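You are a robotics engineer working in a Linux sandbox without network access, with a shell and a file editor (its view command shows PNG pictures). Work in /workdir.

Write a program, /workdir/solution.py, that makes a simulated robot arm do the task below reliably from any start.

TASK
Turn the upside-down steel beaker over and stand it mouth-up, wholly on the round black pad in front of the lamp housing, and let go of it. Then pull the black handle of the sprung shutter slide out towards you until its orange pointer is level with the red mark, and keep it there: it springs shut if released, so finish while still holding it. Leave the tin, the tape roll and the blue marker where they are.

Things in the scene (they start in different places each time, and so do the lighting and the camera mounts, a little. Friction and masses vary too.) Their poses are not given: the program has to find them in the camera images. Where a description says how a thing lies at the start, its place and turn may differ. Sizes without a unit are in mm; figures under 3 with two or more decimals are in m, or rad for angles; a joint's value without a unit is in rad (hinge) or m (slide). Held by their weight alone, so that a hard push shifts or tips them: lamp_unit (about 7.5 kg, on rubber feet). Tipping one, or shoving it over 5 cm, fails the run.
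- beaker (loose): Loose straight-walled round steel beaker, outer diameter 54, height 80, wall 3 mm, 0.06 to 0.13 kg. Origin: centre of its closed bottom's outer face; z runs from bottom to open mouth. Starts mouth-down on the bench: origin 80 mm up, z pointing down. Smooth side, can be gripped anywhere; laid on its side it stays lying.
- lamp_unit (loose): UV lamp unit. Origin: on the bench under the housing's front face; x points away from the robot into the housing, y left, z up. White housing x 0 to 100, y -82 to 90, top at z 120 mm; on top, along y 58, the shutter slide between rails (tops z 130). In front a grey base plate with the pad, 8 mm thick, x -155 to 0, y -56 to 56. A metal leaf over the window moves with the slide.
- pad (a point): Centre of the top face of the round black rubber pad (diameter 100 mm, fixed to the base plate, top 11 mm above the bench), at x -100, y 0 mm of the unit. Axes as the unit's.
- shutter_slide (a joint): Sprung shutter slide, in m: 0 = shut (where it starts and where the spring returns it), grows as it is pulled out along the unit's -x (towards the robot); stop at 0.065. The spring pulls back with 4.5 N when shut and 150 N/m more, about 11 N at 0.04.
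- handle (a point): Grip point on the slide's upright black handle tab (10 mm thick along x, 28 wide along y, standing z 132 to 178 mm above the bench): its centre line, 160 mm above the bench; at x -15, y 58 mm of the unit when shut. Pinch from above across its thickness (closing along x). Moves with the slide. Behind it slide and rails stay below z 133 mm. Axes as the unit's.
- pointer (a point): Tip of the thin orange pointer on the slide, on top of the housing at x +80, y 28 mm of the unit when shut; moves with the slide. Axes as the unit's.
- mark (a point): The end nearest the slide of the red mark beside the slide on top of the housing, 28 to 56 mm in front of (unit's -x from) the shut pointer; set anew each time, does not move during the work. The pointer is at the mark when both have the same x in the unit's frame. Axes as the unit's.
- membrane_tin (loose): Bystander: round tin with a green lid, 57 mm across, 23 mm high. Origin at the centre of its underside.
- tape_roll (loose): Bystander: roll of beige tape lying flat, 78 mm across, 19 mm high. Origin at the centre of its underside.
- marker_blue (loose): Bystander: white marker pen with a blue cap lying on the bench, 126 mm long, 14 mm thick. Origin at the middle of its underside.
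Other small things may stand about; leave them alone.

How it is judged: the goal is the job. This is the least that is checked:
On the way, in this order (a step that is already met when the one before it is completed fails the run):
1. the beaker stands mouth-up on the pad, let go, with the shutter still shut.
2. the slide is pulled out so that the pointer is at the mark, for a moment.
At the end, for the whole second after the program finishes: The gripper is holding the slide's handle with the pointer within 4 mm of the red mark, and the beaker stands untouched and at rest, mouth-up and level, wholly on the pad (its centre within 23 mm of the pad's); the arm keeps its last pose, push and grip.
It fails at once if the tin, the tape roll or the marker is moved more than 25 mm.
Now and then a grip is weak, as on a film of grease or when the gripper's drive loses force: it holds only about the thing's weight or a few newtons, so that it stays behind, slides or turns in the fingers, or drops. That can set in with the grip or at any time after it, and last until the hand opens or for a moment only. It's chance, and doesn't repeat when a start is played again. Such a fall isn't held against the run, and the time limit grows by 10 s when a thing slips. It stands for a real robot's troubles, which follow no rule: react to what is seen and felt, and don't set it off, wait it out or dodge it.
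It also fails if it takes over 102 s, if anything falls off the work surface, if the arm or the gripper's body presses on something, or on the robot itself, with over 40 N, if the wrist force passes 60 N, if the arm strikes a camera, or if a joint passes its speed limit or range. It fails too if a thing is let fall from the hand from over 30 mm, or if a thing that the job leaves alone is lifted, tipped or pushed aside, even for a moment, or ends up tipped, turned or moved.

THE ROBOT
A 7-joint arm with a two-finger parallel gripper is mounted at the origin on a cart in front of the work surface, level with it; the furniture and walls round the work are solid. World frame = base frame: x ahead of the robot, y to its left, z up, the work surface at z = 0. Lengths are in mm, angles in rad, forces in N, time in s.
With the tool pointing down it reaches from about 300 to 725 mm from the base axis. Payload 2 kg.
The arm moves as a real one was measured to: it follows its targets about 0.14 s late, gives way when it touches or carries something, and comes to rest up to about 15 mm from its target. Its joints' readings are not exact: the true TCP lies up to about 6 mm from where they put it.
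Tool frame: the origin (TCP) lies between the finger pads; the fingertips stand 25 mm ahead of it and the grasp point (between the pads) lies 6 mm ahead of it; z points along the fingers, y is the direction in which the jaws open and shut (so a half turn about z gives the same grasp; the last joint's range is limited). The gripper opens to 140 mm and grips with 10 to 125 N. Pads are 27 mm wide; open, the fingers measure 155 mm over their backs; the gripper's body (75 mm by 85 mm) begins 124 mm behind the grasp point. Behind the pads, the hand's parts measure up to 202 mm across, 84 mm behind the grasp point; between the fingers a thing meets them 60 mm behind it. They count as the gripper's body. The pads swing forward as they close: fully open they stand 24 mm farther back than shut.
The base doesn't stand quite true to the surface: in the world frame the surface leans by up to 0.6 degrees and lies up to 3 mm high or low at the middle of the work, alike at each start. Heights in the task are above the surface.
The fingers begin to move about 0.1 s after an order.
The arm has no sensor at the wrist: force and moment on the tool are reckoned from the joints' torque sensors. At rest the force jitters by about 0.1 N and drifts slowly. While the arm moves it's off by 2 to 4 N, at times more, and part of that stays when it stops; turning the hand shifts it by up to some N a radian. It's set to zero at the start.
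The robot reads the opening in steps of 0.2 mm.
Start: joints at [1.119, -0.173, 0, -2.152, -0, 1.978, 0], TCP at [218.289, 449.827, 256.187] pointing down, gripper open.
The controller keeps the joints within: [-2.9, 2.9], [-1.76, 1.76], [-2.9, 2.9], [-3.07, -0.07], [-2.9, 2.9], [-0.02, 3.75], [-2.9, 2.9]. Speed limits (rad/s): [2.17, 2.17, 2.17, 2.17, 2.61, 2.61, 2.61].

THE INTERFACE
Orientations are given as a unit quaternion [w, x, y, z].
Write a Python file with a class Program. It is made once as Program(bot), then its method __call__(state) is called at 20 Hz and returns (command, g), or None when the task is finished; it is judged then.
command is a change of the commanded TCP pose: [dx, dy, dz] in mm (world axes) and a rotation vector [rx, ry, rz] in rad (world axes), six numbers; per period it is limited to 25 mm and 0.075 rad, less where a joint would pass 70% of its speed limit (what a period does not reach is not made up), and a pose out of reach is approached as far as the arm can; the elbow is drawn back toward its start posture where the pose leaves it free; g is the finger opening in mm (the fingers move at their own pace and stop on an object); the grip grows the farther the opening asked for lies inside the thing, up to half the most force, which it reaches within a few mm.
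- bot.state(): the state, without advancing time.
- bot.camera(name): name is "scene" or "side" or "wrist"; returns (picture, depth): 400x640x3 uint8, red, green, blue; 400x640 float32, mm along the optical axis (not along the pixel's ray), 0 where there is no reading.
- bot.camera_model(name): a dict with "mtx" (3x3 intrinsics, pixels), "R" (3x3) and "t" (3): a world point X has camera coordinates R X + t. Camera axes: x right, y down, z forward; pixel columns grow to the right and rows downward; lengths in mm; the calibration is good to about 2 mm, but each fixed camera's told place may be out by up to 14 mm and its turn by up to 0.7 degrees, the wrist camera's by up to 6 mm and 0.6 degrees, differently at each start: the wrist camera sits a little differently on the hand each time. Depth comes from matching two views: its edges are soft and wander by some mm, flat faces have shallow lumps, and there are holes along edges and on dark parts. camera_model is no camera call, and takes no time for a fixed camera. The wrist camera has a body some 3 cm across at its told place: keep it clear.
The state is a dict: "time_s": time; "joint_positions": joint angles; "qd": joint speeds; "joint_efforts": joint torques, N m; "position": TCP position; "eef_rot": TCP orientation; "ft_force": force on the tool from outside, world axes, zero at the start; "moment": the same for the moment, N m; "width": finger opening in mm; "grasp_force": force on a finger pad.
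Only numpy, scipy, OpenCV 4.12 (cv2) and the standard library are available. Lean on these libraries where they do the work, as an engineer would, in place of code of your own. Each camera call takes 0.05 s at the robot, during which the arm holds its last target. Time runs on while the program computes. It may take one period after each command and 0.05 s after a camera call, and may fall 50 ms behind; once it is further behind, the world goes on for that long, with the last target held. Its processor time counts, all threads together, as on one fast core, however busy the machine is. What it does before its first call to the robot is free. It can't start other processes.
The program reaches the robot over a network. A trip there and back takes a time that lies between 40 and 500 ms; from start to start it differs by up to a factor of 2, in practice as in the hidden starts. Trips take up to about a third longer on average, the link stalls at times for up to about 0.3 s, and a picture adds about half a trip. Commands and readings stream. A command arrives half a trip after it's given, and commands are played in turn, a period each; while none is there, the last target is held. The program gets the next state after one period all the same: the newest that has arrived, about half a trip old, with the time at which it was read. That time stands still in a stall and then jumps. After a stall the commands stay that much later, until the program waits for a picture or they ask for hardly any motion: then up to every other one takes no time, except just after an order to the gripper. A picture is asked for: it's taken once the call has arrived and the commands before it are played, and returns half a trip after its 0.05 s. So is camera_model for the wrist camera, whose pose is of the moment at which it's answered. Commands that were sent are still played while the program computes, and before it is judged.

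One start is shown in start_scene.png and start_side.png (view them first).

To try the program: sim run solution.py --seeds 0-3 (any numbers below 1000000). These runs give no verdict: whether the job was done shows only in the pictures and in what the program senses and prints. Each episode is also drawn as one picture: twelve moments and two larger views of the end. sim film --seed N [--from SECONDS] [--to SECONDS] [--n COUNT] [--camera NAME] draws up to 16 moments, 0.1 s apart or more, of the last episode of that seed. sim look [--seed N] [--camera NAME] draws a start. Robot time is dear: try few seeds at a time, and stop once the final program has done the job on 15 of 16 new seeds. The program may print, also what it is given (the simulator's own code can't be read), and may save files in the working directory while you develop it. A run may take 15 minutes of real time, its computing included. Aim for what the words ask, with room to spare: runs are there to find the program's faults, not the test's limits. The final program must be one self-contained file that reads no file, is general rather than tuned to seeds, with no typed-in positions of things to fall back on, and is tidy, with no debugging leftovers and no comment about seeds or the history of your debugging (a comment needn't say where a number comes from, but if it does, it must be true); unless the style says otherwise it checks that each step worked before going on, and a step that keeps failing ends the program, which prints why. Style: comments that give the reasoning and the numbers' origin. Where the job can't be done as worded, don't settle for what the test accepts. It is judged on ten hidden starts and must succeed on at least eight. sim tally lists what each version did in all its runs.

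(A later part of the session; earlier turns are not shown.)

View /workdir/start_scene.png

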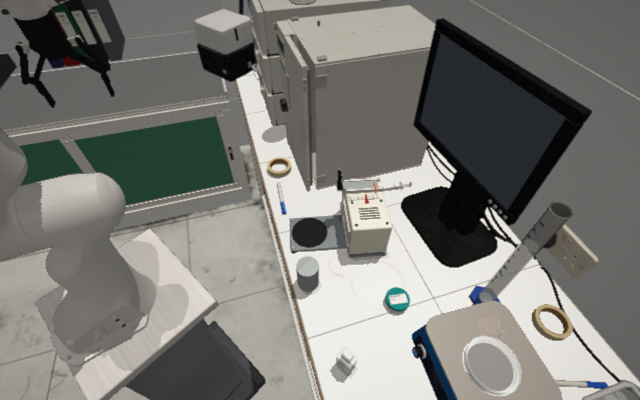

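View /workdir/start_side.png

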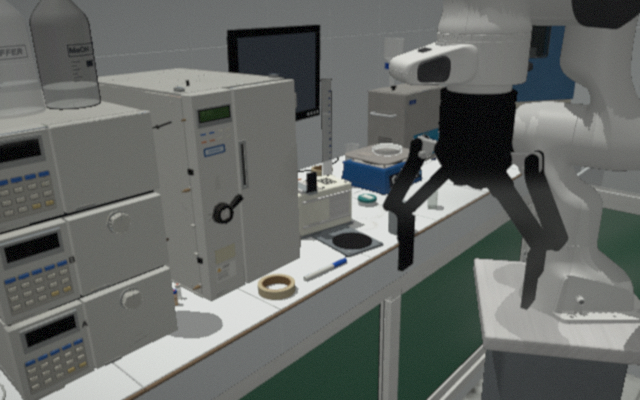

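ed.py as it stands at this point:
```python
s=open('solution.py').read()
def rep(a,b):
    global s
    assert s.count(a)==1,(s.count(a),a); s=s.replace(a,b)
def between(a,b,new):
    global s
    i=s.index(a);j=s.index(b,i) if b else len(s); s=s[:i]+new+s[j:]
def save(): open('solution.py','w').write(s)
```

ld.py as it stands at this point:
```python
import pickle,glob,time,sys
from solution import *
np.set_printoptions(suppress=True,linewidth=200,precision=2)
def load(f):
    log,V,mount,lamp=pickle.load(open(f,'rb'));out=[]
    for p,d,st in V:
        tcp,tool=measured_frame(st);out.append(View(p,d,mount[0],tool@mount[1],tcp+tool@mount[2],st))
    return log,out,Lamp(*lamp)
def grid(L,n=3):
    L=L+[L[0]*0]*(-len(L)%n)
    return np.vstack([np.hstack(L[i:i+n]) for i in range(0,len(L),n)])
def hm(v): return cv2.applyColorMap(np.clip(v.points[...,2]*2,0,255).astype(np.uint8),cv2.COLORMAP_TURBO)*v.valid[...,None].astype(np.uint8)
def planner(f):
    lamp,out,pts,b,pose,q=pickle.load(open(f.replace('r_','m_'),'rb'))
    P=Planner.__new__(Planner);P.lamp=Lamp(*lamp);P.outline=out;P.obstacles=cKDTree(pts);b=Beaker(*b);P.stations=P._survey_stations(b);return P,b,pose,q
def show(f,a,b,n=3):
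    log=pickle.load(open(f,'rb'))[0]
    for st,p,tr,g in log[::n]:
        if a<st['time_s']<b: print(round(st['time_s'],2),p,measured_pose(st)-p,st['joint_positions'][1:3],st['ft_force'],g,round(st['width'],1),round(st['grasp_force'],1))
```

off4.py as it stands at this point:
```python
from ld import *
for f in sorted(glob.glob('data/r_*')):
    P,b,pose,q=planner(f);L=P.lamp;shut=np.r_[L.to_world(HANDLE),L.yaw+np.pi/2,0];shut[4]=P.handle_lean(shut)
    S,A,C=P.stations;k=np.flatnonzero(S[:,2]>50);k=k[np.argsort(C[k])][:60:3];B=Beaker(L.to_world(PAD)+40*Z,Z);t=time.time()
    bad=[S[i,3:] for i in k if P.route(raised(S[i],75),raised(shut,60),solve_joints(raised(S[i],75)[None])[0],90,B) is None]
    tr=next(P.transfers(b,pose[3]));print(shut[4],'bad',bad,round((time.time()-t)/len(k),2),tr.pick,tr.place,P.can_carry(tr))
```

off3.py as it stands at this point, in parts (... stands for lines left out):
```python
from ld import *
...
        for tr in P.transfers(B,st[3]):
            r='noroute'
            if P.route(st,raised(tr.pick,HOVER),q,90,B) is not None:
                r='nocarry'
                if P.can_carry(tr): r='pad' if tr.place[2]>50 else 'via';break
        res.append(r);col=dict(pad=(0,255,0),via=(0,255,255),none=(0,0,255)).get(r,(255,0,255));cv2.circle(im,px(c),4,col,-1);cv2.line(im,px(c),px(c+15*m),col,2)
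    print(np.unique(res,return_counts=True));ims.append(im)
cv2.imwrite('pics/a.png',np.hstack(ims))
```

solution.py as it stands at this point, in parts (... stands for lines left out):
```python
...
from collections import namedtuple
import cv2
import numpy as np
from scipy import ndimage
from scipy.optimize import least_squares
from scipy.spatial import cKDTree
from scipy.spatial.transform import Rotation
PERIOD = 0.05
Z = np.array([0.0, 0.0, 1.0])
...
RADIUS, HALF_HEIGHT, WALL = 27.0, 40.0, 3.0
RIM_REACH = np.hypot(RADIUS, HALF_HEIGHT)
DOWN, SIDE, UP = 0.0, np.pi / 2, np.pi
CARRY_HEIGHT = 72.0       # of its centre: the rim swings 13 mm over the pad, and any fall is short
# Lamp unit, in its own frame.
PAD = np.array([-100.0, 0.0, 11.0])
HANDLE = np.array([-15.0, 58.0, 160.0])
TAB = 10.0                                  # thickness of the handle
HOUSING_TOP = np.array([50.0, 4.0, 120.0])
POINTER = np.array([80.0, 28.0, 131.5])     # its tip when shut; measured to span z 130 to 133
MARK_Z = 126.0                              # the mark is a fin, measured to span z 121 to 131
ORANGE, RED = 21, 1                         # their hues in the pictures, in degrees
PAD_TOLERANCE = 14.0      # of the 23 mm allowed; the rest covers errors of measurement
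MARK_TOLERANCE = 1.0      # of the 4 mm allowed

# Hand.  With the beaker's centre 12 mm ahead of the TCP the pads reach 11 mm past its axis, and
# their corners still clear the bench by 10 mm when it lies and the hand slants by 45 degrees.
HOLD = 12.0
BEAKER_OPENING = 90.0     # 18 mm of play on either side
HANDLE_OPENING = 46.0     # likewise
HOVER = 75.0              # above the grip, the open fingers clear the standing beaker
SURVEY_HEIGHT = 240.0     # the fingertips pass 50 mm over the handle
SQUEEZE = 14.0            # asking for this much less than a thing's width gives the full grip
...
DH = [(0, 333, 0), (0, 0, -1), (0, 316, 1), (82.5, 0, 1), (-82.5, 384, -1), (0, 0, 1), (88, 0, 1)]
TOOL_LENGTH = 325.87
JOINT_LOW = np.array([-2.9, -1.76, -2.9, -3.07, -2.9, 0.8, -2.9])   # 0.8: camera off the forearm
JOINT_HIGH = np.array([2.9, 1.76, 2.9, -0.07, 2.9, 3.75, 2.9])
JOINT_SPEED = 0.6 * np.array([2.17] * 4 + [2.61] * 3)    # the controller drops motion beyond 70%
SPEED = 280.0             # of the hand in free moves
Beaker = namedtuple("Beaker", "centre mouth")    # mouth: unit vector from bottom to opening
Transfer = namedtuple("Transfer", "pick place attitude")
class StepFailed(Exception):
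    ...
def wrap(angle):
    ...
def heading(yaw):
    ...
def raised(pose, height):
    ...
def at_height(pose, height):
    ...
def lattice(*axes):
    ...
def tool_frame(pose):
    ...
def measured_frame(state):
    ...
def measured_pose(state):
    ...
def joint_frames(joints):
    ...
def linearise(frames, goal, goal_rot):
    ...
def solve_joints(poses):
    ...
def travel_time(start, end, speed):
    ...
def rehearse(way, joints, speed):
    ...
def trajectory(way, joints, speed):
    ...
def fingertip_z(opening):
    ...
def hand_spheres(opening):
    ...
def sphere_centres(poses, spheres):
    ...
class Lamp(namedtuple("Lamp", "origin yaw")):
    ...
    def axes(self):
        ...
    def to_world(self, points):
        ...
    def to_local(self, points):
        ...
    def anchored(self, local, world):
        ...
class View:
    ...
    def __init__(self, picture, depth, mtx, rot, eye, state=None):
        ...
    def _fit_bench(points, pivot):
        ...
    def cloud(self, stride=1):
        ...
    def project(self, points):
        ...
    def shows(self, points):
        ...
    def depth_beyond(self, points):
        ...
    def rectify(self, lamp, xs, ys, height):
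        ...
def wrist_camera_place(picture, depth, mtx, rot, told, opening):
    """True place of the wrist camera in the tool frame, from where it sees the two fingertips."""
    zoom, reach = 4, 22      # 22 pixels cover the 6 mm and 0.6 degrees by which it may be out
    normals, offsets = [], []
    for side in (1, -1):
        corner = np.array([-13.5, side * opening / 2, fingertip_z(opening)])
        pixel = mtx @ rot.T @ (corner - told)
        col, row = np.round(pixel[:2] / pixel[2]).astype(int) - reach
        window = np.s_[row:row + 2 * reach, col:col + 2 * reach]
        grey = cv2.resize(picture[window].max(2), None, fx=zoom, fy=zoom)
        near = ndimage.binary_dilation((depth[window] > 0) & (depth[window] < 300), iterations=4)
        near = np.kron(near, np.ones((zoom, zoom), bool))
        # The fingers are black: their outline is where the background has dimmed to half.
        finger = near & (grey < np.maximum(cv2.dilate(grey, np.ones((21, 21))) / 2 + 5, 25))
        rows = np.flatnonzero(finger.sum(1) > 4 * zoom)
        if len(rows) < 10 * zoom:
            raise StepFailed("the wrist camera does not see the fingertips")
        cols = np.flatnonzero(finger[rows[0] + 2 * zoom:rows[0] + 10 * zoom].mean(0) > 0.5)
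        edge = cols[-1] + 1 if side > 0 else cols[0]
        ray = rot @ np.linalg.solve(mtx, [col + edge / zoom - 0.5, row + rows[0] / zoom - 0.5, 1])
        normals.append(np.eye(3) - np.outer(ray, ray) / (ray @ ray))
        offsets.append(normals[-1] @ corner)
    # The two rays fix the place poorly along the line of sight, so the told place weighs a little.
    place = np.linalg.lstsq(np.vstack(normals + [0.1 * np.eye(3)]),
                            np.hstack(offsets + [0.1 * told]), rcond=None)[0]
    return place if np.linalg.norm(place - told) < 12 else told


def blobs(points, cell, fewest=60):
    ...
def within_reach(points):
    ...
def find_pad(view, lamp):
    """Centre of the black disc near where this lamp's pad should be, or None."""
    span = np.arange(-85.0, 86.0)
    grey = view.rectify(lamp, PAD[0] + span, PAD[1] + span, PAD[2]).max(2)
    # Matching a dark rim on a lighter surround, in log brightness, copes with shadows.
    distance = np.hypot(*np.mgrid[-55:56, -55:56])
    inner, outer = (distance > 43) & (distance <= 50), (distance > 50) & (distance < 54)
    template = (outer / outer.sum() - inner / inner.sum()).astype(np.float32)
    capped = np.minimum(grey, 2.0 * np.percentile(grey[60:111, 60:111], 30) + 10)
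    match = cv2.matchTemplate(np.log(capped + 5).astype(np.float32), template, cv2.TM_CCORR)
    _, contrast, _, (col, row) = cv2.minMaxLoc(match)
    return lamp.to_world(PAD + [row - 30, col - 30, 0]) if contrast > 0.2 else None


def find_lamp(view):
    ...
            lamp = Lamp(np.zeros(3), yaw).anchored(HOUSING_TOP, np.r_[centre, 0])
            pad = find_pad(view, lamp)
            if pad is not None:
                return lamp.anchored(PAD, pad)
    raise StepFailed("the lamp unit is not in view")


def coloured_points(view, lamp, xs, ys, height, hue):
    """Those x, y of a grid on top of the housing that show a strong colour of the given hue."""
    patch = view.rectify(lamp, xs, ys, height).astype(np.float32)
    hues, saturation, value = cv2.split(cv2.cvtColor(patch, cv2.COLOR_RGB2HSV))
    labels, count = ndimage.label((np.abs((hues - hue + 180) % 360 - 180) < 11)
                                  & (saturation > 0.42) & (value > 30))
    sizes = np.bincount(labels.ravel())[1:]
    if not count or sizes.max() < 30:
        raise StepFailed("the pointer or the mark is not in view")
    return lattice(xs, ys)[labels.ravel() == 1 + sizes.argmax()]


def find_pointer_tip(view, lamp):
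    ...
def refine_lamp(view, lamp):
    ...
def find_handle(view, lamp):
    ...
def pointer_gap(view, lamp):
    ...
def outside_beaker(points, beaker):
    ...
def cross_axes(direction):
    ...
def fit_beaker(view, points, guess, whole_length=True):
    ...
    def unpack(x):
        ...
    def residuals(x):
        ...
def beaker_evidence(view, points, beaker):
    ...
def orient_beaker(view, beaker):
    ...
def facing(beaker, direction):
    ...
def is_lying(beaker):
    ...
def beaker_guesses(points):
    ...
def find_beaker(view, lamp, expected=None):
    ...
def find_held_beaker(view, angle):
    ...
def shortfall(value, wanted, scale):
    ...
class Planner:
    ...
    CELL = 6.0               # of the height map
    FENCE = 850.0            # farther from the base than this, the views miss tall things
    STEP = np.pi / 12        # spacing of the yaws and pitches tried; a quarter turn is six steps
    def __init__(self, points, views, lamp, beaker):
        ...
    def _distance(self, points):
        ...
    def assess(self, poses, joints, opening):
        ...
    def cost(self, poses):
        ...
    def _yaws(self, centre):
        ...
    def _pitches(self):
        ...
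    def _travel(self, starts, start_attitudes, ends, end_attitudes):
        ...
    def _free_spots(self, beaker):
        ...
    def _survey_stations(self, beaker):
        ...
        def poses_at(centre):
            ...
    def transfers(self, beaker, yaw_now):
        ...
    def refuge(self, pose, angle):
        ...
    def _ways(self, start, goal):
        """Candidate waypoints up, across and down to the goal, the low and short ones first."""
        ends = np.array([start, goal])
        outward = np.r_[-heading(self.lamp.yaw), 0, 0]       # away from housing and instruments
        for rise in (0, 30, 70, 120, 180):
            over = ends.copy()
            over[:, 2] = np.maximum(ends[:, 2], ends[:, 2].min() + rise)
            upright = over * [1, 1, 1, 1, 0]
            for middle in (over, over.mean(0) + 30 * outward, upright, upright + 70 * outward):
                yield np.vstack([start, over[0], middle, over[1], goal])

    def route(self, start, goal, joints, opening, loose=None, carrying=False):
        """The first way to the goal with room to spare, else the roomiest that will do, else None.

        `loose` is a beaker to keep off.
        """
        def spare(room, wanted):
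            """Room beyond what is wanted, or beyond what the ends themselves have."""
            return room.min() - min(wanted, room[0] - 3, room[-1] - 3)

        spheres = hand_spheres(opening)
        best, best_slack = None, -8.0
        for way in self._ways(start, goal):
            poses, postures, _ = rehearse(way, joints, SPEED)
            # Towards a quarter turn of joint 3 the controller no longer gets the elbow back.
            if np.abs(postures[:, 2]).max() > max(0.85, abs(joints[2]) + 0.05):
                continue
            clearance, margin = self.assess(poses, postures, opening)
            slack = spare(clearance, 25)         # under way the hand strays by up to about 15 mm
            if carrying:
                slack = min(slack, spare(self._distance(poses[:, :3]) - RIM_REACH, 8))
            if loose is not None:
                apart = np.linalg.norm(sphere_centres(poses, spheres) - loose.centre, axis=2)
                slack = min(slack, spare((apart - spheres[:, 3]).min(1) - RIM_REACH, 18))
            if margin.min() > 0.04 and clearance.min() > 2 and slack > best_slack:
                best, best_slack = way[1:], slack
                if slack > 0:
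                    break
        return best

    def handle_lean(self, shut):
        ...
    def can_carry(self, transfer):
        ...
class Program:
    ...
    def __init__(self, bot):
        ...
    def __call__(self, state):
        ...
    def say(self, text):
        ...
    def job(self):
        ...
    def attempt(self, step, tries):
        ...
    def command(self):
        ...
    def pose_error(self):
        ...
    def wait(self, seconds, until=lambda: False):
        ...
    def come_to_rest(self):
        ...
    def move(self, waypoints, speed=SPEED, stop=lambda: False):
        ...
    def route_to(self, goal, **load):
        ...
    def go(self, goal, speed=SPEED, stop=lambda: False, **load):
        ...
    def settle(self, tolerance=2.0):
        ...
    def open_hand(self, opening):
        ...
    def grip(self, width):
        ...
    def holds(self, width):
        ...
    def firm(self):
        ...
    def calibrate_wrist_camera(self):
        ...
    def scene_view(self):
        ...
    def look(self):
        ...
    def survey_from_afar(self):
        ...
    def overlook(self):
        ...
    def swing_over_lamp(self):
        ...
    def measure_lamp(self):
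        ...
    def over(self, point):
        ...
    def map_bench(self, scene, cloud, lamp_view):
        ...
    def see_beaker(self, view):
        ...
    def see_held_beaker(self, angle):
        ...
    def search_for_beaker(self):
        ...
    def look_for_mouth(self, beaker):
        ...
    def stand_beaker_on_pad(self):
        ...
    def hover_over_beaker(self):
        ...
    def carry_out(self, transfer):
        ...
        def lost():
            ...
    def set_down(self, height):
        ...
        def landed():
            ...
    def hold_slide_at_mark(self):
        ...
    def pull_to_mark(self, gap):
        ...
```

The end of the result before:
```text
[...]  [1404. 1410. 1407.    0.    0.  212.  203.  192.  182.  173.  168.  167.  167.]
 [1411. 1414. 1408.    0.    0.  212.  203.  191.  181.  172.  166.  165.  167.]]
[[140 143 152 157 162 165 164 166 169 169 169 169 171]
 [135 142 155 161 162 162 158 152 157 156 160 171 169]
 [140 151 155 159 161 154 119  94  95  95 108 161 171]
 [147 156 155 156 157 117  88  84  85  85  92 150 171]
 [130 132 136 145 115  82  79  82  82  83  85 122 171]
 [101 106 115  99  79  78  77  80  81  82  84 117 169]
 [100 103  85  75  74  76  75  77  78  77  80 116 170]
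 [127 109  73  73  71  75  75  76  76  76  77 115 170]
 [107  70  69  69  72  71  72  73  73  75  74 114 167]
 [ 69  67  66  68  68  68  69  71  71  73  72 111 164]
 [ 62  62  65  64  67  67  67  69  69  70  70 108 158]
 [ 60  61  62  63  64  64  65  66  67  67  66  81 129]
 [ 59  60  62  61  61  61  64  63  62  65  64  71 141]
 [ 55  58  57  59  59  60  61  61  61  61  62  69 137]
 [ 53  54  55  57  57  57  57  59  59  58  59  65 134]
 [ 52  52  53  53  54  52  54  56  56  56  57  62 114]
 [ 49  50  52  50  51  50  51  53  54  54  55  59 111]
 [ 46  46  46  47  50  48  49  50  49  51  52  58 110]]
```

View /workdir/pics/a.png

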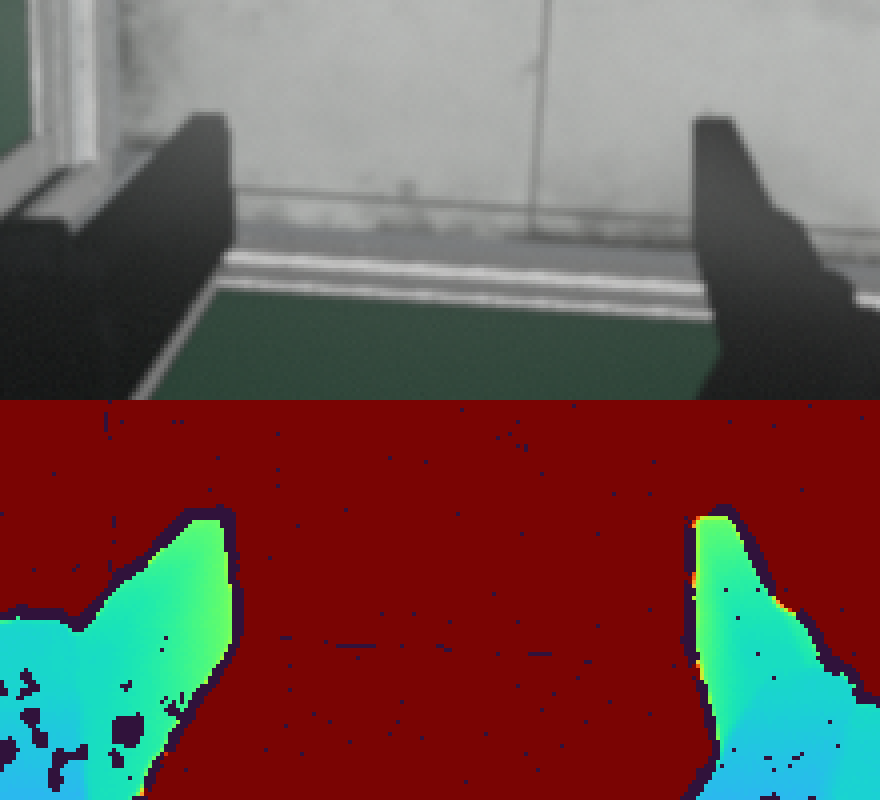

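```bash
cd /workdir; python3 - <<'E'
from ed import *
between("        near = ndimage.binary_dilation((depth","        rows = np.flatnonzero",'''        near = ndimage.binary_closing((depth[window] > 0) & (depth[window] < 250))
        near = np.kron(near, np.ones((zoom, zoom), bool))
        # Depth finds the finger; its exact outline is halfway from its dark to the floor's light.
        halfway = ndimage.maximum_filter(grey, 6 * zoom) / 2 + ndimage.minimum_filter(grey, 6 * zoom) / 2
        outline = ndimage.binary_dilation(near, iterations=4 * zoom) & (grey < halfway - 4)
        finger = ndimage.binary_propagation(ndimage.binary_erosion(near, iterations=zoom), mask=outline)
''')
rep('''            raise StepFailed("the wrist camera does not see the fingertips")
        cols = np.flatnonzero(finger[rows[0] + 2 * zoom:rows[0] + 10 * zoom].mean(0) > 0.5)
''','''            return told                      # good to 6 mm, which the grips can bear
        filled = finger[rows[0] + 2 * zoom:rows[0] + 10 * zoom].mean(0)
        cols = np.flatnonzero(filled >= filled.max() / 2)
''')
save()
E
(cat solution.py; cat <<'E'
import pickle,time
_w=wrist_camera_place; A=[]
def wrist_camera_place(*a):
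    A.append(a); return a[4]
class Program(Program):
    def job(s):
        yield from s.calibrate_wrist_camera()
        pickle.dump((A[-1],s.bot.camera('scene')+(s.bot.camera_model('scene'),)),open('data/s_%d.pkl'%time.time_ns(),'wb'))
E
) > cal.py; sim run cal.py --seeds 20-43 >/dev/null; cat > off5.py <<'E'
from ld import *
import solution, dbg
ml=cv2.minMaxLoc;C=[]
def m2(x): r=ml(x);C.append(round(r[1],2));return r
cv2.minMaxLoc=m2
be=solution.beaker_evidence;E=[]
def b2(v,p,b): e=be(v,p,b);E.append(round(float(e),2));return e
solution.beaker_evidence=b2
a=pickle.load(open(sorted(glob.glob('data/c_*'))[0],'rb'));print(wrist_camera_place(*a)-a[4])
for f in sorted(glob.glob('data/s_*')):
    a,v=pickle.load(open(f,'rb'));m=v[2];s=View(v[0],v[1],m['mtx'],m['R'].T,-m['R'].T@m['t']);C.clear();E.clear()
    try: old=dbg.wrist_camera_place(*a)-a[4]
    except Exception: old=None
    try: L=find_lamp(s);b=find_beaker(s,L);b=b and orient_beaker(s,b)
    except StepFailed as e: L=b=None
    print(wrist_camera_place(*a)-a[4],old,C,L and (L.origin[:2].round(),round(float(L.yaw),2)),b and b.centre.round(),E)
for f in sorted(glob.glob('*/r_*')):
    log,V,L=load(f);C.clear()
    L=refine_lamp(V[0],L);r=[]
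    for v in (V[0],V[-1]):
        if v is V[0] or v.state['width']<12:
            for ys,h in((np.arange(31,43),131.5),(np.arange(11,21),126)):
                hsv=cv2.cvtColor(v.rectify(L,np.arange(10,95,.5),ys,h).astype(np.float32),cv2.COLOR_RGB2HSV).reshape(-1,3);r.append(np.median(hsv[np.argsort(-hsv[:,1])[:40]],0))
    print(C,*r)
E
python3 off5.py
```

```text
[0.16 0.39 0.06]
[-0.53  0.35  1.97] [-0.37  0.42  2.8 ] [0.51] (array([ 561., -249.]), -0.47) [ 422. -331.   40.] [0.98, 0.98]
[1.47 1.35 1.02] [1.34 1.22 0.61] [0.46] (array([ 558., -283.]), -0.72) [ 438. -324.   41.] [0.99, 0.99]
[-1.69  1.5   4.88] [-1.69  1.5   4.88] [0.47] (array([ 546., -216.]), -0.71) [ 415. -317.   40.] [0.97, 0.97]
[-1.43  1.66 -0.45] [-1.57  1.53 -0.86] [0.4] (array([ 514., -249.]), -0.25) [ 371. -295.   40.] [0.99, 0.99]
[-4.47 -0.94  2.56] [-4.61 -1.08  2.16] [0.46] (array([ 541., -233.]), -0.26) [ 368. -397.   40.] [0.99, 0.99]
[-2.4  -3.81  0.3 ] [-2.54 -3.95 -0.11] [0.33] (array([ 522., -340.]), -0.37) [ 372. -468.   39.] [0.99, 0.99]
[ 5.1  -4.16 -0.28] [ 5.1  -4.16 -0.28] [0.45] (array([ 495., -295.]), -0.5) [ 388. -364.   40.] [0.99, 0.99]
[ 0.85  4.69 -0.61] [ 0.82  4.57 -1.05] [0.41] (array([ 537., -284.]), -0.72) [ 437. -305.   41.] [0.99, 0.99]
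[-2.84  1.13  3.86] [-3.11  1.06  3.06] [0.49] (array([ 538., -259.]), -0.53) [ 423. -392.   41.] [0.99, 0.99]
[ 3.96 -1.5  -1.35] [ 3.84 -1.64 -1.76] [0.43] (array([ 546., -271.]), -0.63) [ 416. -359.   39.] [0.99, 0.99]
[3.33 5.19 0.54] [3.21 5.07 0.14] [0.5] (array([ 562., -327.]), -0.49) [ 430. -478.   40.] [0.99, 0.99]
[-2.72  0.16 -1.9 ] [-2.72  0.16 -1.9 ] [0.46] (array([ 534., -269.]), -0.35) [ 407. -348.   39.] [0.99, 0.99]
[ 0.87 -0.4   2.94] [ 0.75 -0.54  2.55] [0.42] (array([ 533., -221.]), -0.27) [ 347. -286.   40.] [0.99, 0.99]
[ 5.83  0.47 -0.51] [ 5.83  0.47 -0.51] [0.54] (array([ 534., -280.]), -0.52) [ 381. -442.   40.] [1.0, 1.0]
[-3.67 -1.64  0.16] [-3.67 -1.64  0.16] [0.41] (array([ 491., -305.]), -0.36) [ 375. -364.   40.] [0.99, 0.99]
[-3.5   1.33 -3.06] [-3.64  1.2  -3.48] [0.47] (array([ 546., -235.]), -0.2) [ 394. -398.   41.] [0.99, 0.99]
[ 1.19  2.64 -2.47] [ 1.06  2.51 -2.89] [0.46] (array([ 533., -284.]), -0.64) [ 445. -415.   40.] [0.99, 0.99]
[-0.31 -0.5  -2.06] [-0.57 -0.58 -2.9 ] [0.5] (array([ 506., -305.]), -0.43) [ 392. -435.   39.] [0.97, 0.97]
[-2.8   1.28  1.25] [-2.62  1.35  2.09] [0.43] (array([ 539., -266.]), -0.58) [ 412. -343.   40.] [0.99, 0.99]
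[2.22 2.9  0.82] [2.09 2.77 0.41] [0.5] (array([ 523., -379.]), -0.64) [ 313. -359.   41.] [1.0, 1.0]
[-1.19 -3.4  -3.61] [-1.32 -3.54 -4.03] [0.46] (array([ 565., -265.]), -0.69) [ 383. -323.   40.] [0.99, 0.99]
[2.35 0.75 3.82] [2.35 0.75 3.82] [0.45] (array([ 575., -244.]), -0.24) [ 440. -354.   40.] [0.97, 0.98]
[-0.09 -1.8   0.56] [-0.11 -1.72  1.45] [0.47] (array([ 545., -271.]), -0.4) [ 396. -351.   40.] [1.0, 1.0]
[4.35 0.58 0.3 ] [ 4.32  0.45 -0.14] [0.36] (array([ 562., -241.]), -0.4) [ 418. -284.   39.] [0.99, 0.99]
[0.47] [ 27.24   0.51 188.5 ] [  0.68   0.51 164.5 ] [ 25.44   0.56 193.  ] [  1.32   0.53 171.  ]
[0.36] [ 20.31   0.71 178.  ] [  1.21   0.75 142.  ] [ 20.98   0.74 187.  ] [ 1.26  0.79 85.5 ]
[0.49] [ 24.84   0.62 194.  ] [  0.61   0.63 176.  ] [ 25.48   0.68 168.5 ] [  0.97   0.72 154.5 ]
[0.5] [ 25.81   0.63 202.  ] [  1.29   0.74 164.  ] [ 26.6    0.69 208.  ] [ 1.51  0.8  93.  ]
[0.44] [ 30.92   0.65 161.5 ] [  1.47   0.74 123.  ]
[0.39] [ 25.04   0.66 173.5 ] [  1.23   0.75 141.5 ] [ 26.05   0.72 182.5 ] [ 1.34  0.8  94.  ]
[0.44] [ 30.85   0.65 161.5 ] [  1.55   0.74 125.5 ] [ 31.79   0.69 159.5 ] [ 1.6   0.81 83.5 ]
[0.39] [ 25.06   0.66 176.  ] [  1.3    0.74 137.5 ] [ 26.08   0.72 187.5 ] [ 1.56  0.81 87.5 ]
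[0.45] [ 28.43   0.64 206.  ] [  2.01   0.77 122.  ] [ 29.19   0.71 204.  ] [  1.58   0.8  122.5 ]
[0.47] [ 27.16   0.51 187.5 ] [  0.68   0.5  169.  ]
[0.52] [ 19.51   0.69 179.  ] [  1.57   0.75 136.5 ] [ 20.45   0.75 169.  ] [ 1.09  0.81 81.  ]
[0.36] [ 20.31   0.7  178.  ] [  1.26   0.75 141.5 ] [ 21.01   0.74 179.  ] [ 1.52  0.81 89.5 ]
```

```bash
cd /workdir; python3 - <<'E'
from ed import *
rep("ORANGE, RED = 21, 1                         # their hues in the pictures, in degrees","ORANGE, RED = (10, 44), (-20, 12)           # hues in degrees; measured: 19 to 32, and 0 to 2")
between("def coloured_points","    sizes =",'''def coloured_points(view, lamp, xs, ys, height, colour):
    """The x, y of a grid on top of the housing that show the largest patch of a strong colour."""
    patch = view.rectify(lamp, xs, ys, height).astype(np.float32)
    hue, saturation, value = cv2.split(cv2.cvtColor(patch, cv2.COLOR_RGB2HSV))
    strength = saturation * ((hue - colour[0]) % 360 < colour[1] - colour[0]) * (value > 40)
    # Glare washes colours out, so the bar is set by the strongest pixels, above the housing's tint.
    labels, count = ndimage.label(strength > max(0.28, 0.62 * np.sort(strength, None)[-20]))
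''')
rep("contrast > 0.2 else","contrast > 0.12 else")
save()
E
cat > off6.py <<'E'
from ld import *
for f in sorted(glob.glob('*/r_*')):
    log,V,L=load(f);L2=refine_lamp(V[0],L);print(round(L2.yaw-L.yaw,3),V[-1].state['width']<12 and round(pointer_gap(V[-1],L),2),end=' | ')
for f in sorted(glob.glob('data/s_*')):
    a,v=pickle.load(open(f,'rb'));m=v[2];s=View(v[0],v[1],m['mtx'],m['R'].T,-m['R'].T@m['t']);L=find_lamp(s);b=orient_beaker(s,find_beaker(s,L))
    c=s.cloud();c=c[(np.hypot(c[:,0],c[:,1])>300)&(c[:,1]<150)&((c[:,2]<4)|(c[:,2]>9))]
    class All: shows=staticmethod(lambda p:p[:,1]>-750)
    P=Planner(c,[All],L,b);pose=np.r_[(b.centre+40*heading(L.yaw))[:2],240,L.yaw,0];out=[]
    J=lambda p:solve_joints(p[None])[0]
    for k in range(4):
        for tr in P.transfers(b,pose[3]):
            if P.route(pose,raised(tr.pick,75),J(pose),90,b) is not None and P.can_carry(tr):break
        else: out.append('FAIL');break
        e=np.array([tr.pick,tr.place]);st=at_height(tr.pick,72);w=P.route(st,at_height(tr.place,72),J(st),54,carrying=True)
        out.append((P.assess(e,solve_joints(e),90)[0].round().tolist(),int(w[:,2].max())));pose=raised(tr.place,75);b=Beaker(tr.place[:3],np.sin(tr.attitude)*heading(tr.place[3])-np.cos(tr.attitude)*Z)
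        if tr.place[2]>50:break
    shut=np.r_[L.to_world(HANDLE),L.yaw+np.pi/2,0];shut[4]=P.handle_lean(shut)
    o=np.r_[L.to_world(np.array([-60,20,240])),L.yaw+np.pi/2,0][None]
    print(out,shut[4].round(1),P.route(pose,raised(shut,60),J(pose),90,b) is not None,'overlook',P.assess(o,solve_joints(o),90)[0])
E
python3 off6.py
```

```text
0.002 0.38 | -0.0 0.46 | -0.001 0.33 | -0.001 0.3 | 0.001 False | -0.003 0.33 | 0.0 0.41 | -0.005 0.5 | -0.001 0.91 | -0.003 False | 0.001 0.29 | -0.003 0.51 | [([35.0, 35.0], 72), ([32.0, 25.0], 72)] 0.2 True overlook [40.]
[([30.0, 39.0], 72), ([40.0, 25.0], 72)] 0.1 True overlook [40.]
[([36.0, 37.0], 72), ([33.0, 25.0], 72)] 0.3 False overlook [39.07]
[([40.0, 25.0], 72), ([40.0, 27.0], 72)] 0.1 True overlook [40.]
[([34.0, 40.0], 72), ([39.0, 25.0], 72)] 0.2 True overlook [40.]
[([36.0, 29.0], 72), ([28.0, 25.0], 72)] 0.0 True overlook [40.]
[([37.0, 27.0], 72), ([40.0, 25.0], 72)] 0.0 True overlook [40.]
[([17.0, 32.0], 72), ([29.0, 26.0], 72)] 0.0 True overlook [40.]
[([29.0, 39.0], 72), ([40.0, 24.0], 72)] 0.1 True overlook [40.]
[([28.0, 37.0], 72), ([28.0, 24.0], 72)] 0.1 True overlook [40.]
[([38.0, 32.0], 72), ([40.0, 27.0], 72)] 0.0 True overlook [40.]
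[([38.0, 34.0], 72), ([37.0, 24.0], 72)] 0.1 True overlook [40.]
[([33.0, 40.0], 72), ([30.0, 25.0], 72)] 0.3 True overlook [40.]
[([31.0, 33.0], 72), ([30.0, 25.0], 72)] 0.1 True overlook [40.]
[([21.0, 33.0], 72), ([33.0, 25.0], 72)] 0.0 True overlook [40.]
[([40.0, 29.0], 72), ([32.0, 24.0], 72)] 0.3 True overlook [40.]
[([35.0, 40.0], 72), ([38.0, 24.0], 72)] 0.0 True overlook [40.]
[([28.0, 24.0], 72), ([40.0, 24.0], 72)] 0.0 True overlook [40.]
[([36.0, 34.0], 72), ([40.0, 21.0], 72)] 0.1 True overlook [40.]
[([30.0, 24.0], 72), ([31.0, 27.0], 72)] 0.0 True overlook [40.]
[([40.0, 32.0], 72), ([30.0, 25.0], 72)] 0.1 True overlook [40.]
[([33.0, 35.0], 72), ([34.0, 24.0], 72)] 0.3 True overlook [40.]
[([39.0, 32.0], 72), ([30.0, 26.0], 72)] 0.1 True overlook [40.]
[([26.0, 39.0], 72), ([37.0, 27.0], 72)] 0.2 True overlook [40.]
```

```bash
cd /workdir; python3 - <<'E'
from ed import *
rep('''        for rise in (0, 30, 70, 120, 180):
            over = ends.copy()''','''        aside = np.r_[heading(self.lamp.yaw - np.pi / 2), 0, 0]      # away from the slide's side
        for rise in (0, 30, 70, 120, 180):
            over = ends.copy()''')
rep("for middle in (over, over.mean(0) + 30 * outward, upright, upright + 70 * outward):","for middle in (over, over.mean(0) + 30 * outward, upright, upright + 70 * outward,\n                           upright + 50 * outward + 80 * aside):")
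rep("best, best_slack = None, -8.0","best, best_slack = None, -12.0")
save()
E
python3 off6.py | grep -c True; python3 off4.py; sim run solution.py --seeds 106; sim run solution.py --seeds 200-207
```

```text
24
0.2 bad [] 0.06 [ 422.67 -368.2    40.15   -1.5     0.79] [ 402.67 -338.2    27.     -1.75   -0.79] True
0.2 bad [] 0.06 [ 442.51 -400.84   40.11    0.05    1.05] [ 372.51 -370.84   27.      1.05   -0.52] True
seed 106: ran (58.66 s, 0.37 s of it while the program computed)
  peaks (forces smoothed over 0.04 s; joint_speed as a share of its limit): {'wrist_N': 10.9, 'joint_speed': 0.64}
  printed:
     43.6 s  the beaker stands mouth-up, 3.6 mm from the pad's centre
     47.8 s  the mark is 39.0 mm from the pointer
     57.3 s  holding the pointer +0.3 mm from the mark
     57.3 s  done
seed 106 drawn, picture: /workdir/pics/film_62_106.png
1 run
seed 200: ran (55.77 s, 0.44 s of it while the program computed)
  peaks (forces smoothed over 0.04 s; joint_speed as a share of its limit): {'wrist_N': 11.76, 'joint_speed': 0.63}
  printed:
     39.0 s  the beaker stands mouth-up, 1.4 mm from the pad's centre
     45.1 s  the mark is 46.9 mm from the pointer
     54.4 s  holding the pointer +0.4 mm from the mark
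     54.4 s  done
seed 201: ran (60.48 s, 0.53 s of it while the program computed)
  peaks (forces smoothed over 0.04 s; joint_speed as a share of its limit): {'wrist_N': 12.83, 'joint_speed': 0.61}
  printed:
     44.7 s  the beaker stands mouth-up, 4.0 mm from the pad's centre
     48.9 s  the mark is 52.2 mm from the pointer
     59.1 s  holding the pointer +0.4 mm from the mark
     59.1 s  done
seed 202: ran (58.54 s, 0.39 s of it while the program computed)
  peaks (forces smoothed over 0.04 s; joint_speed as a share of its limit): {'wrist_N': 9.79, 'joint_speed': 0.6}
  printed:
     44.3 s  the beaker stands mouth-up, 1.1 mm from the pad's centre
     48.2 s  the mark is 33.4 mm from the pointer
     57.2 s  holding the pointer +0.3 mm from the mark
     57.2 s  done
seed 203: ran (60.02 s, 0.49 s of it while the program computed)
  peaks (forces smoothed over 0.04 s; joint_speed as a share of its limit): {'wrist_N': 12.91, 'joint_speed': 0.62}
  printed:
     43.5 s  the beaker stands mouth-up, 2.9 mm from the pad's centre
     48.4 s  the mark is 53.5 mm from the pointer
     58.7 s  holding the pointer +0.4 mm from the mark
     58.7 s  done
seed 204: ran (59.38 s, 0.43 s of it while the program computed)
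  peaks (forces smoothed over 0.04 s; joint_speed as a share of its limit): {'wrist_N': 13.22, 'joint_speed': 0.63}
  printed:
     42.2 s  the beaker stands mouth-up, 1.6 mm from the pad's centre
     48.0 s  the mark is 54.6 mm from the pointer
     58.0 s  holding the pointer +0.3 mm from the mark
     58.0 s  done
seed 205: ran (55.09 s, 0.38 s of it while the program computed)
  peaks (forces smoothed over 0.04 s; joint_speed as a share of its limit): {'wrist_N': 10.07, 'joint_speed': 0.61}
  printed:
     41.2 s  the beaker stands mouth-up, 2.7 mm from the pad's centre
     44.8 s  the mark is 35.5 mm from the pointer
     53.8 s  holding the pointer +0.3 mm from the mark
     53.8 s  done
seed 206: ran (55.5 s, 0.3 s of it while the program computed)
  peaks (forces smoothed over 0.04 s; joint_speed as a share of its limit): {'wrist_N': 11.64, 'joint_speed': 0.65}
  printed:
     40.3 s  the beaker stands mouth-up, 2.9 mm from the pad's centre
     44.5 s  the mark is 45.0 mm from the pointer
     54.2 s  holding the pointer +0.4 mm from the mark
     54.2 s  done
seed 207: ran (59.9 s, 0.57 s of it while the program computed)
  peaks (forces smoothed over 0.04 s; joint_speed as a share of its limit): {'wrist_N': 11.24, 'joint_speed': 0.62}
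  printed:
     43.8 s  the beaker stands mouth-up, 3.5 mm from the pad's centre
     48.6 s  the mark is 43.2 mm from the pointer
     58.5 s  holding the pointer +0.5 mm from the mark
     58.5 s  done
seed 200 drawn, picture: /workdir/pics/film_70_200.png
seed 201 drawn, picture: /workdir/pics/film_70_201.png
seed 202 drawn, picture: /workdir/pics/film_70_202.png
seed 203 drawn, picture: /workdir/pics/film_70_203.png
seed 204 drawn, picture: /workdir/pics/film_70_204.png
seed 205 drawn, picture: /workdir/pics/film_70_205.png
seed 206 drawn, picture: /workdir/pics/film_70_206.png
seed 207 drawn, picture: /workdir/pics/film_70_207.png
8 run
```

```bash
cd /workdir; sim run solution.py --seeds 208-215 | grep -v drawn; python3 - <<'E'
from ld import *
A=[];B=[]
for s in range(200,216):
    im=cv2.imread(glob.glob(f'pics/film_*_{s}.png')[0]);a=im[675:1000,0:480].copy();cv2.putText(a,str(s),(400,20),0,.7,(0,0,255),2);A.append(a)
    B.append(cv2.resize(np.hstack([im[70:225,100:230],im[520:675,1000:1130]]),None,fx=1.9,fy=1.9,interpolation=cv2.INTER_CUBIC))
cv2.imwrite('pics/a.png',grid(A,4));cv2.imwrite('pics/b.png',grid(B,4))
E
sim tally | tail -30
```

View /workdir/pics/a.png

View /workdir/pics/b.png

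```text
seed 208: ran (58.59 s, 0.43 s of it while the program computed)
  peaks (forces smoothed over 0.04 s; joint_speed as a share of its limit): {'wrist_N': 10.08, 'joint_speed': 0.64}
  printed:
     44.1 s  the beaker stands mouth-up, 3.5 mm from the pad's centre
     48.5 s  the mark is 35.1 mm from the pointer
     57.2 s  holding the pointer +0.9 mm from the mark
     57.2 s  done
seed 209: ran (70.64 s, 0.47 s of it while the program computed)
  peaks (forces smoothed over 0.04 s; joint_speed as a share of its limit): {'wrist_N': 9.38, 'joint_speed': 0.61}
  printed:
     19.5 s  trying again: the grip gave way as it lifted the beaker
     53.9 s  the beaker stands mouth-up, 1.6 mm from the pad's centre
     59.9 s  the mark is 31.1 mm from the pointer
     69.3 s  holding the pointer +0.5 mm from the mark
     69.3 s  done
seed 210: ran (57.19 s, 0.75 s of it while the program computed)
  peaks (forces smoothed over 0.04 s; joint_speed as a share of its limit): {'wrist_N': 11.09, 'joint_speed': 0.6}
  printed:
     41.6 s  the beaker stands mouth-up, 0.7 mm from the pad's centre
     46.9 s  the mark is 42.5 mm from the pointer
     55.8 s  holding the pointer +0.4 mm from the mark
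     55.8 s  done
seed 211: ran (58.44 s, 0.53 s of it while the program computed)
  peaks (forces smoothed over 0.04 s; joint_speed as a share of its limit): {'wrist_N': 9.72, 'joint_speed': 0.53}
  printed:
     42.4 s  the beaker stands mouth-up, 1.1 mm from the pad's centre
     47.9 s  the mark is 33.0 mm from the pointer
     57.1 s  holding the pointer +0.3 mm from the mark
     57.1 s  done
seed 212: ran (57.93 s, 0.39 s of it while the program computed)
  peaks (forces smoothed over 0.04 s; joint_speed as a share of its limit): {'wrist_N': 10.64, 'joint_speed': 0.53}
  printed:
     43.0 s  the beaker stands mouth-up, 3.4 mm from the pad's centre
     47.0 s  the mark is 38.7 mm from the pointer
     56.5 s  holding the pointer +0.4 mm from the mark
     56.5 s  done
seed 213: ran (56.03 s, 0.41 s of it while the program computed)
  peaks (forces smoothed over 0.04 s; joint_speed as a share of its limit): {'wrist_N': 10.19, 'joint_speed': 0.61}
  printed:
     41.8 s  the beaker stands mouth-up, 3.2 mm from the pad's centre
     45.5 s  the mark is 34.8 mm from the pointer
     54.7 s  holding the pointer +0.3 mm from the mark
     54.7 s  done
seed 214: ran (55.35 s, 0.42 s of it while the program computed)
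  peaks (forces smoothed over 0.04 s; joint_speed as a share of its limit): {'wrist_N': 11.11, 'joint_speed': 0.63}
  printed:
     41.5 s  the beaker stands mouth-up, 1.8 mm from the pad's centre
     45.2 s  the mark is 42.3 mm from the pointer
     54.0 s  holding the pointer +0.2 mm from the mark
     54.0 s  done
seed 215: ran (56.54 s, 0.45 s of it while the program computed)
  peaks (forces smoothed over 0.04 s; joint_speed as a share of its limit): {'wrist_N': 12.61, 'joint_speed': 0.59}
  printed:
     42.0 s  the beaker stands mouth-up, 1.6 mm from the pad's centre
     45.3 s  the mark is 52.3 mm from the pointer
     55.2 s  holding the pointer +0.4 mm from the mark
     55.2 s  done
8 run
versions 1-10: 20 runs
version 11, fault_6.py: 1 runs, on seeds 6; peak wrist force 10 N, highest fall 5 mm, largest shift of a thing to be left alone 0 mm
version 12, fault_7.py: 1 runs, on seeds 7; peak wrist force 13 N, highest fall 0 mm, largest shift of a thing to be left alone 0 mm
version 13, fault_8.py: 1 runs, on seeds 8; peak wrist force 9 N, highest fall 32 mm, largest shift of a thing to be left alone 0 mm
version 14, fault_9.py: 1 runs, on seeds 9; peak wrist force 4 N, highest fall 34 mm, largest shift of a thing to be left alone 0 mm
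version 15, fault_10.py: 1 runs, on seeds 10; peak wrist force 12 N, highest fall 2 mm, largest shift of a thing to be left alone 0 mm
version 16, fault_11.py: 1 runs, on seeds 11; peak wrist force 19 N, highest fall 0 mm, largest shift of a thing to be left alone 0 mm
version 17, dbg.py: 1 runs, on seeds 9; peak wrist force 11 N, highest fall 0 mm, largest shift of a thing to be left alone 0 mm
version 18, fault_turn.py: 1 runs, on seeds 11; peak wrist force 13 N, highest fall 0 mm, largest shift of a thing to be left alone 0 mm
version 19, solution.py: 8 runs, on seeds 100-107; peak wrist force 13 N, highest fall 0 mm, largest shift of a thing to be left alone 0 mm
version 20, cal.py: 1 runs, on seeds 106; peak wrist force 0 N, highest fall 0 mm, largest shift of a thing to be left alone 0 mm
version 21, cal.py: 24 runs, on seeds 20-43; peak wrist force 0 N, highest fall 0 mm, largest shift of a thing to be left alone 0 mm
version 22, solution.py as it stands: 17 runs, on seeds 106,200-215; peak wrist force 13 N, highest fall 0 mm, largest shift of a thing to be left alone 0 mm
```

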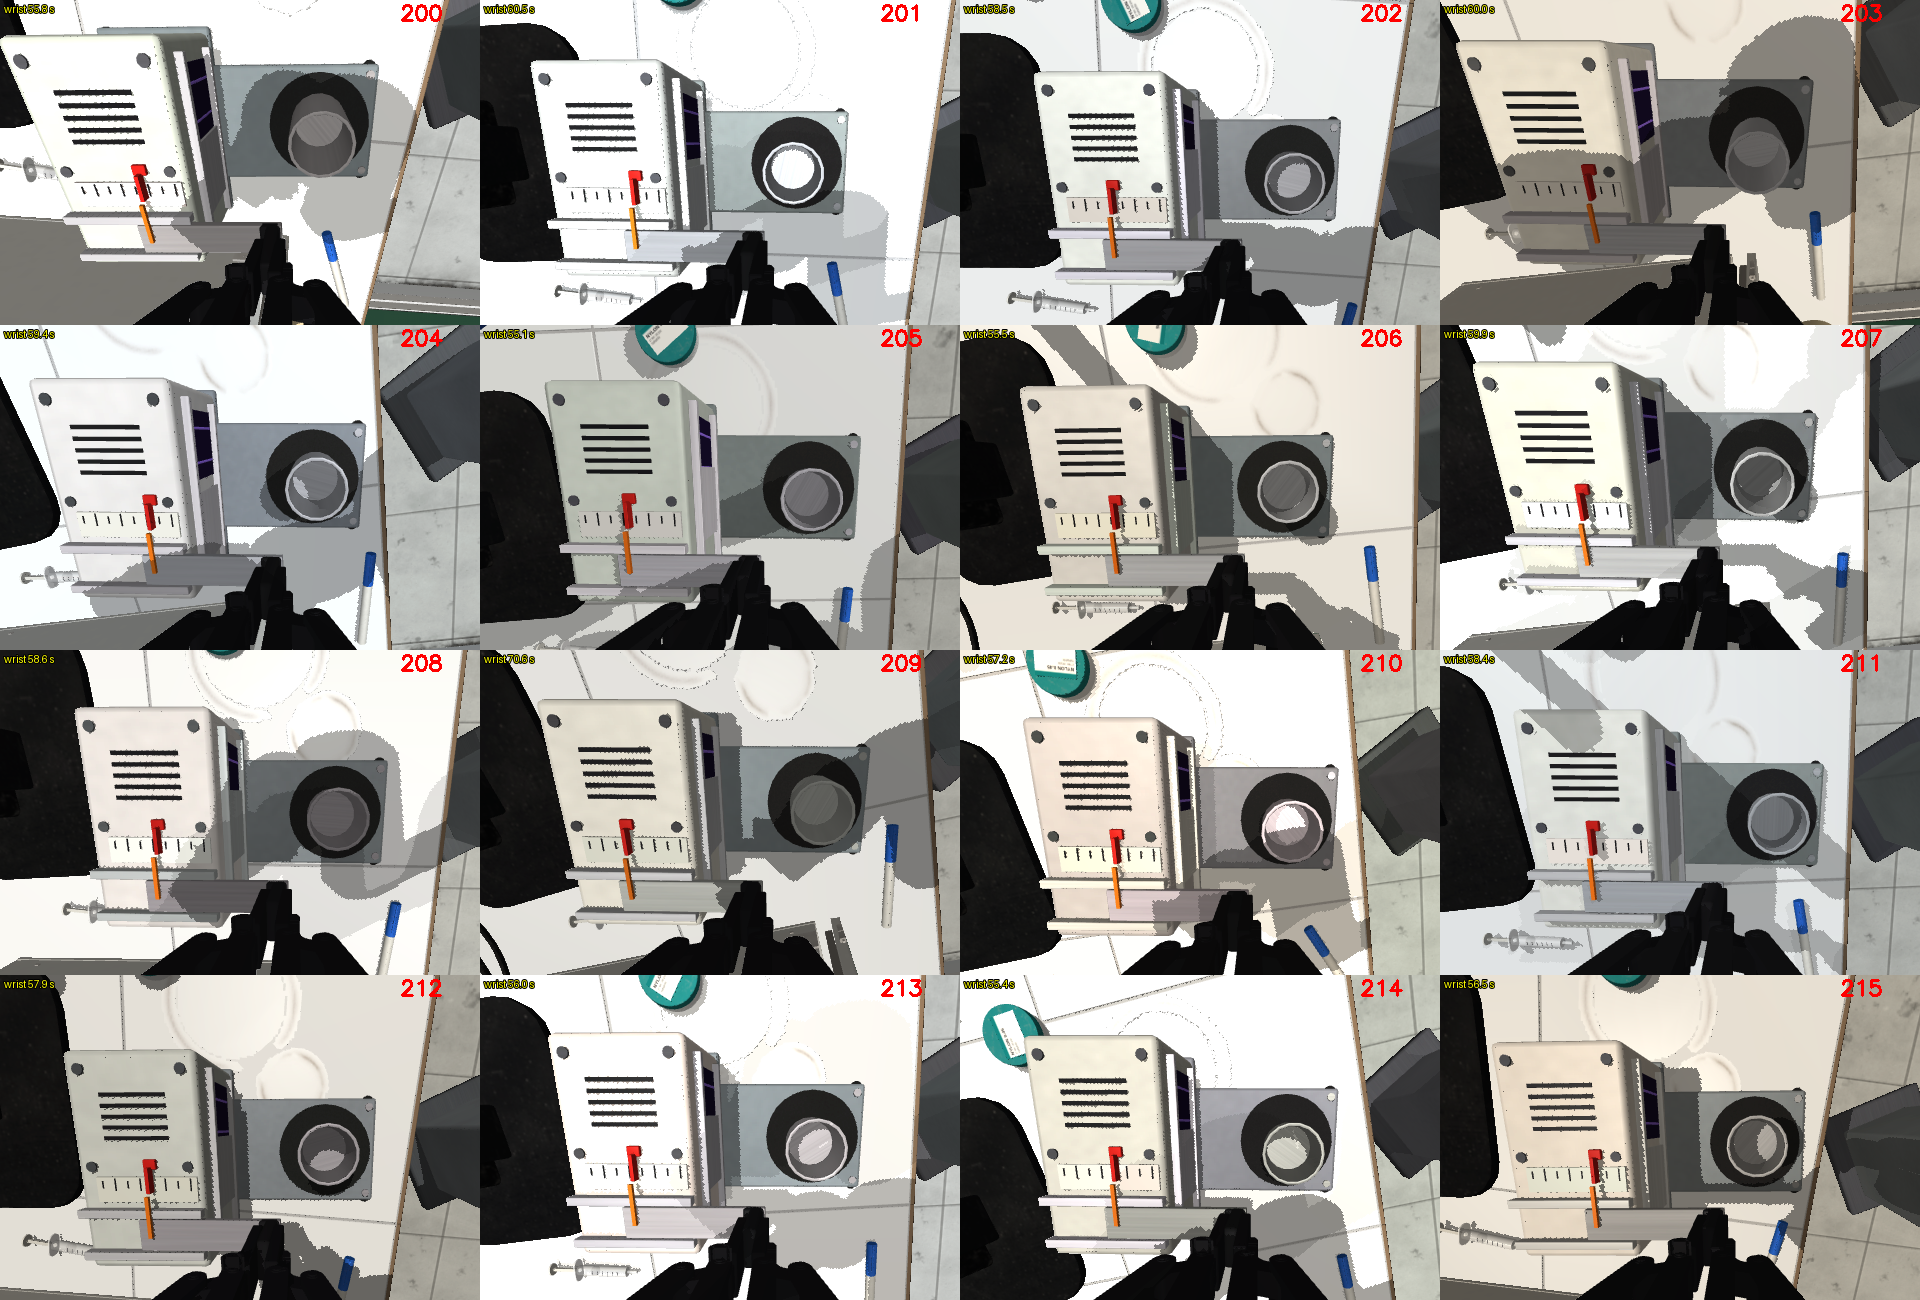

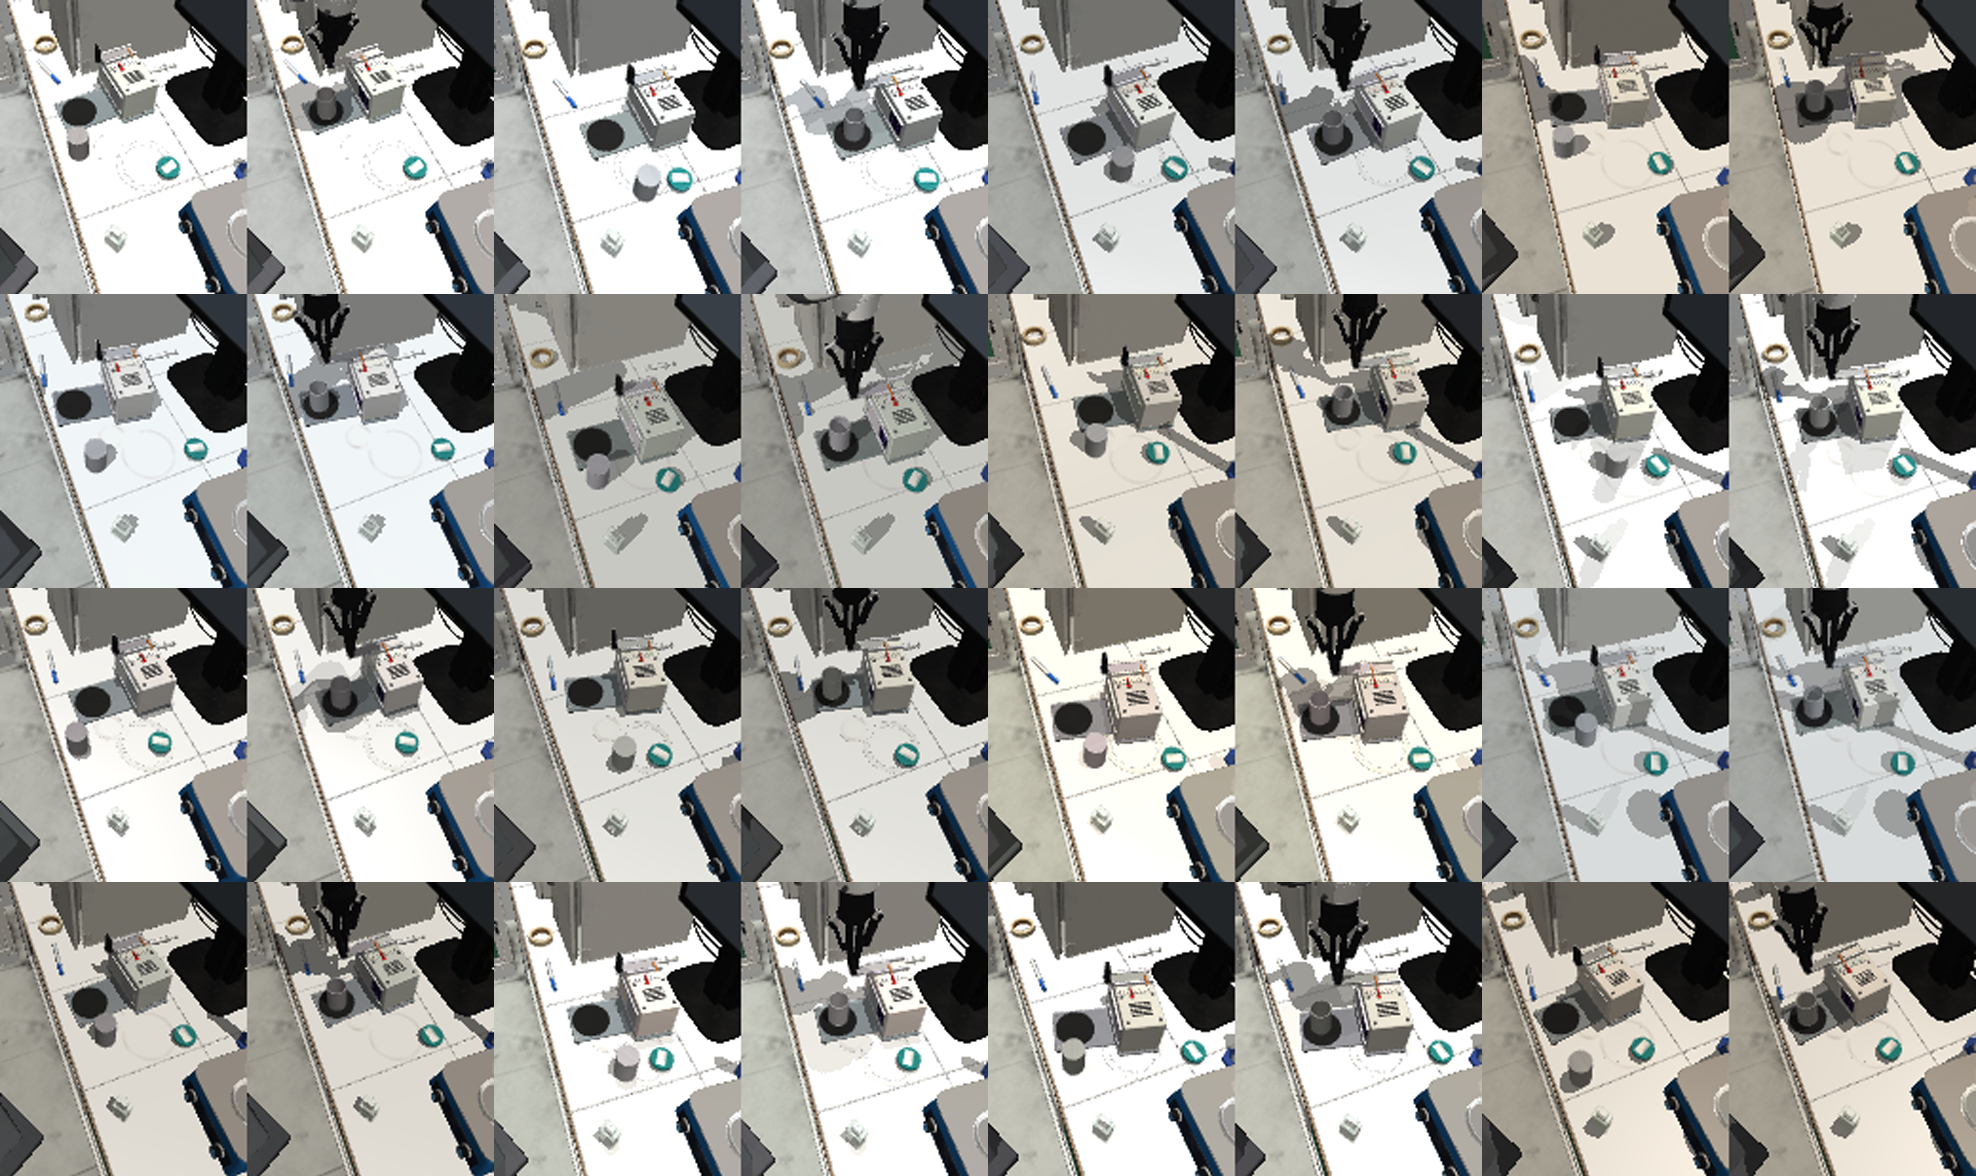

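```bash
cd /workdir; mkdir -p dev; for f in *.py *.sh o8 o9 o10 o11 data old; do [ $f != solution.py ] && mv $f dev/; done; rm -rf __pycache__; grep -nEi 'seed|debug|pickle|open\(' solution.py; ls
```

```text
dev
pics
solution.py
start_scene.png
start_side.png
```

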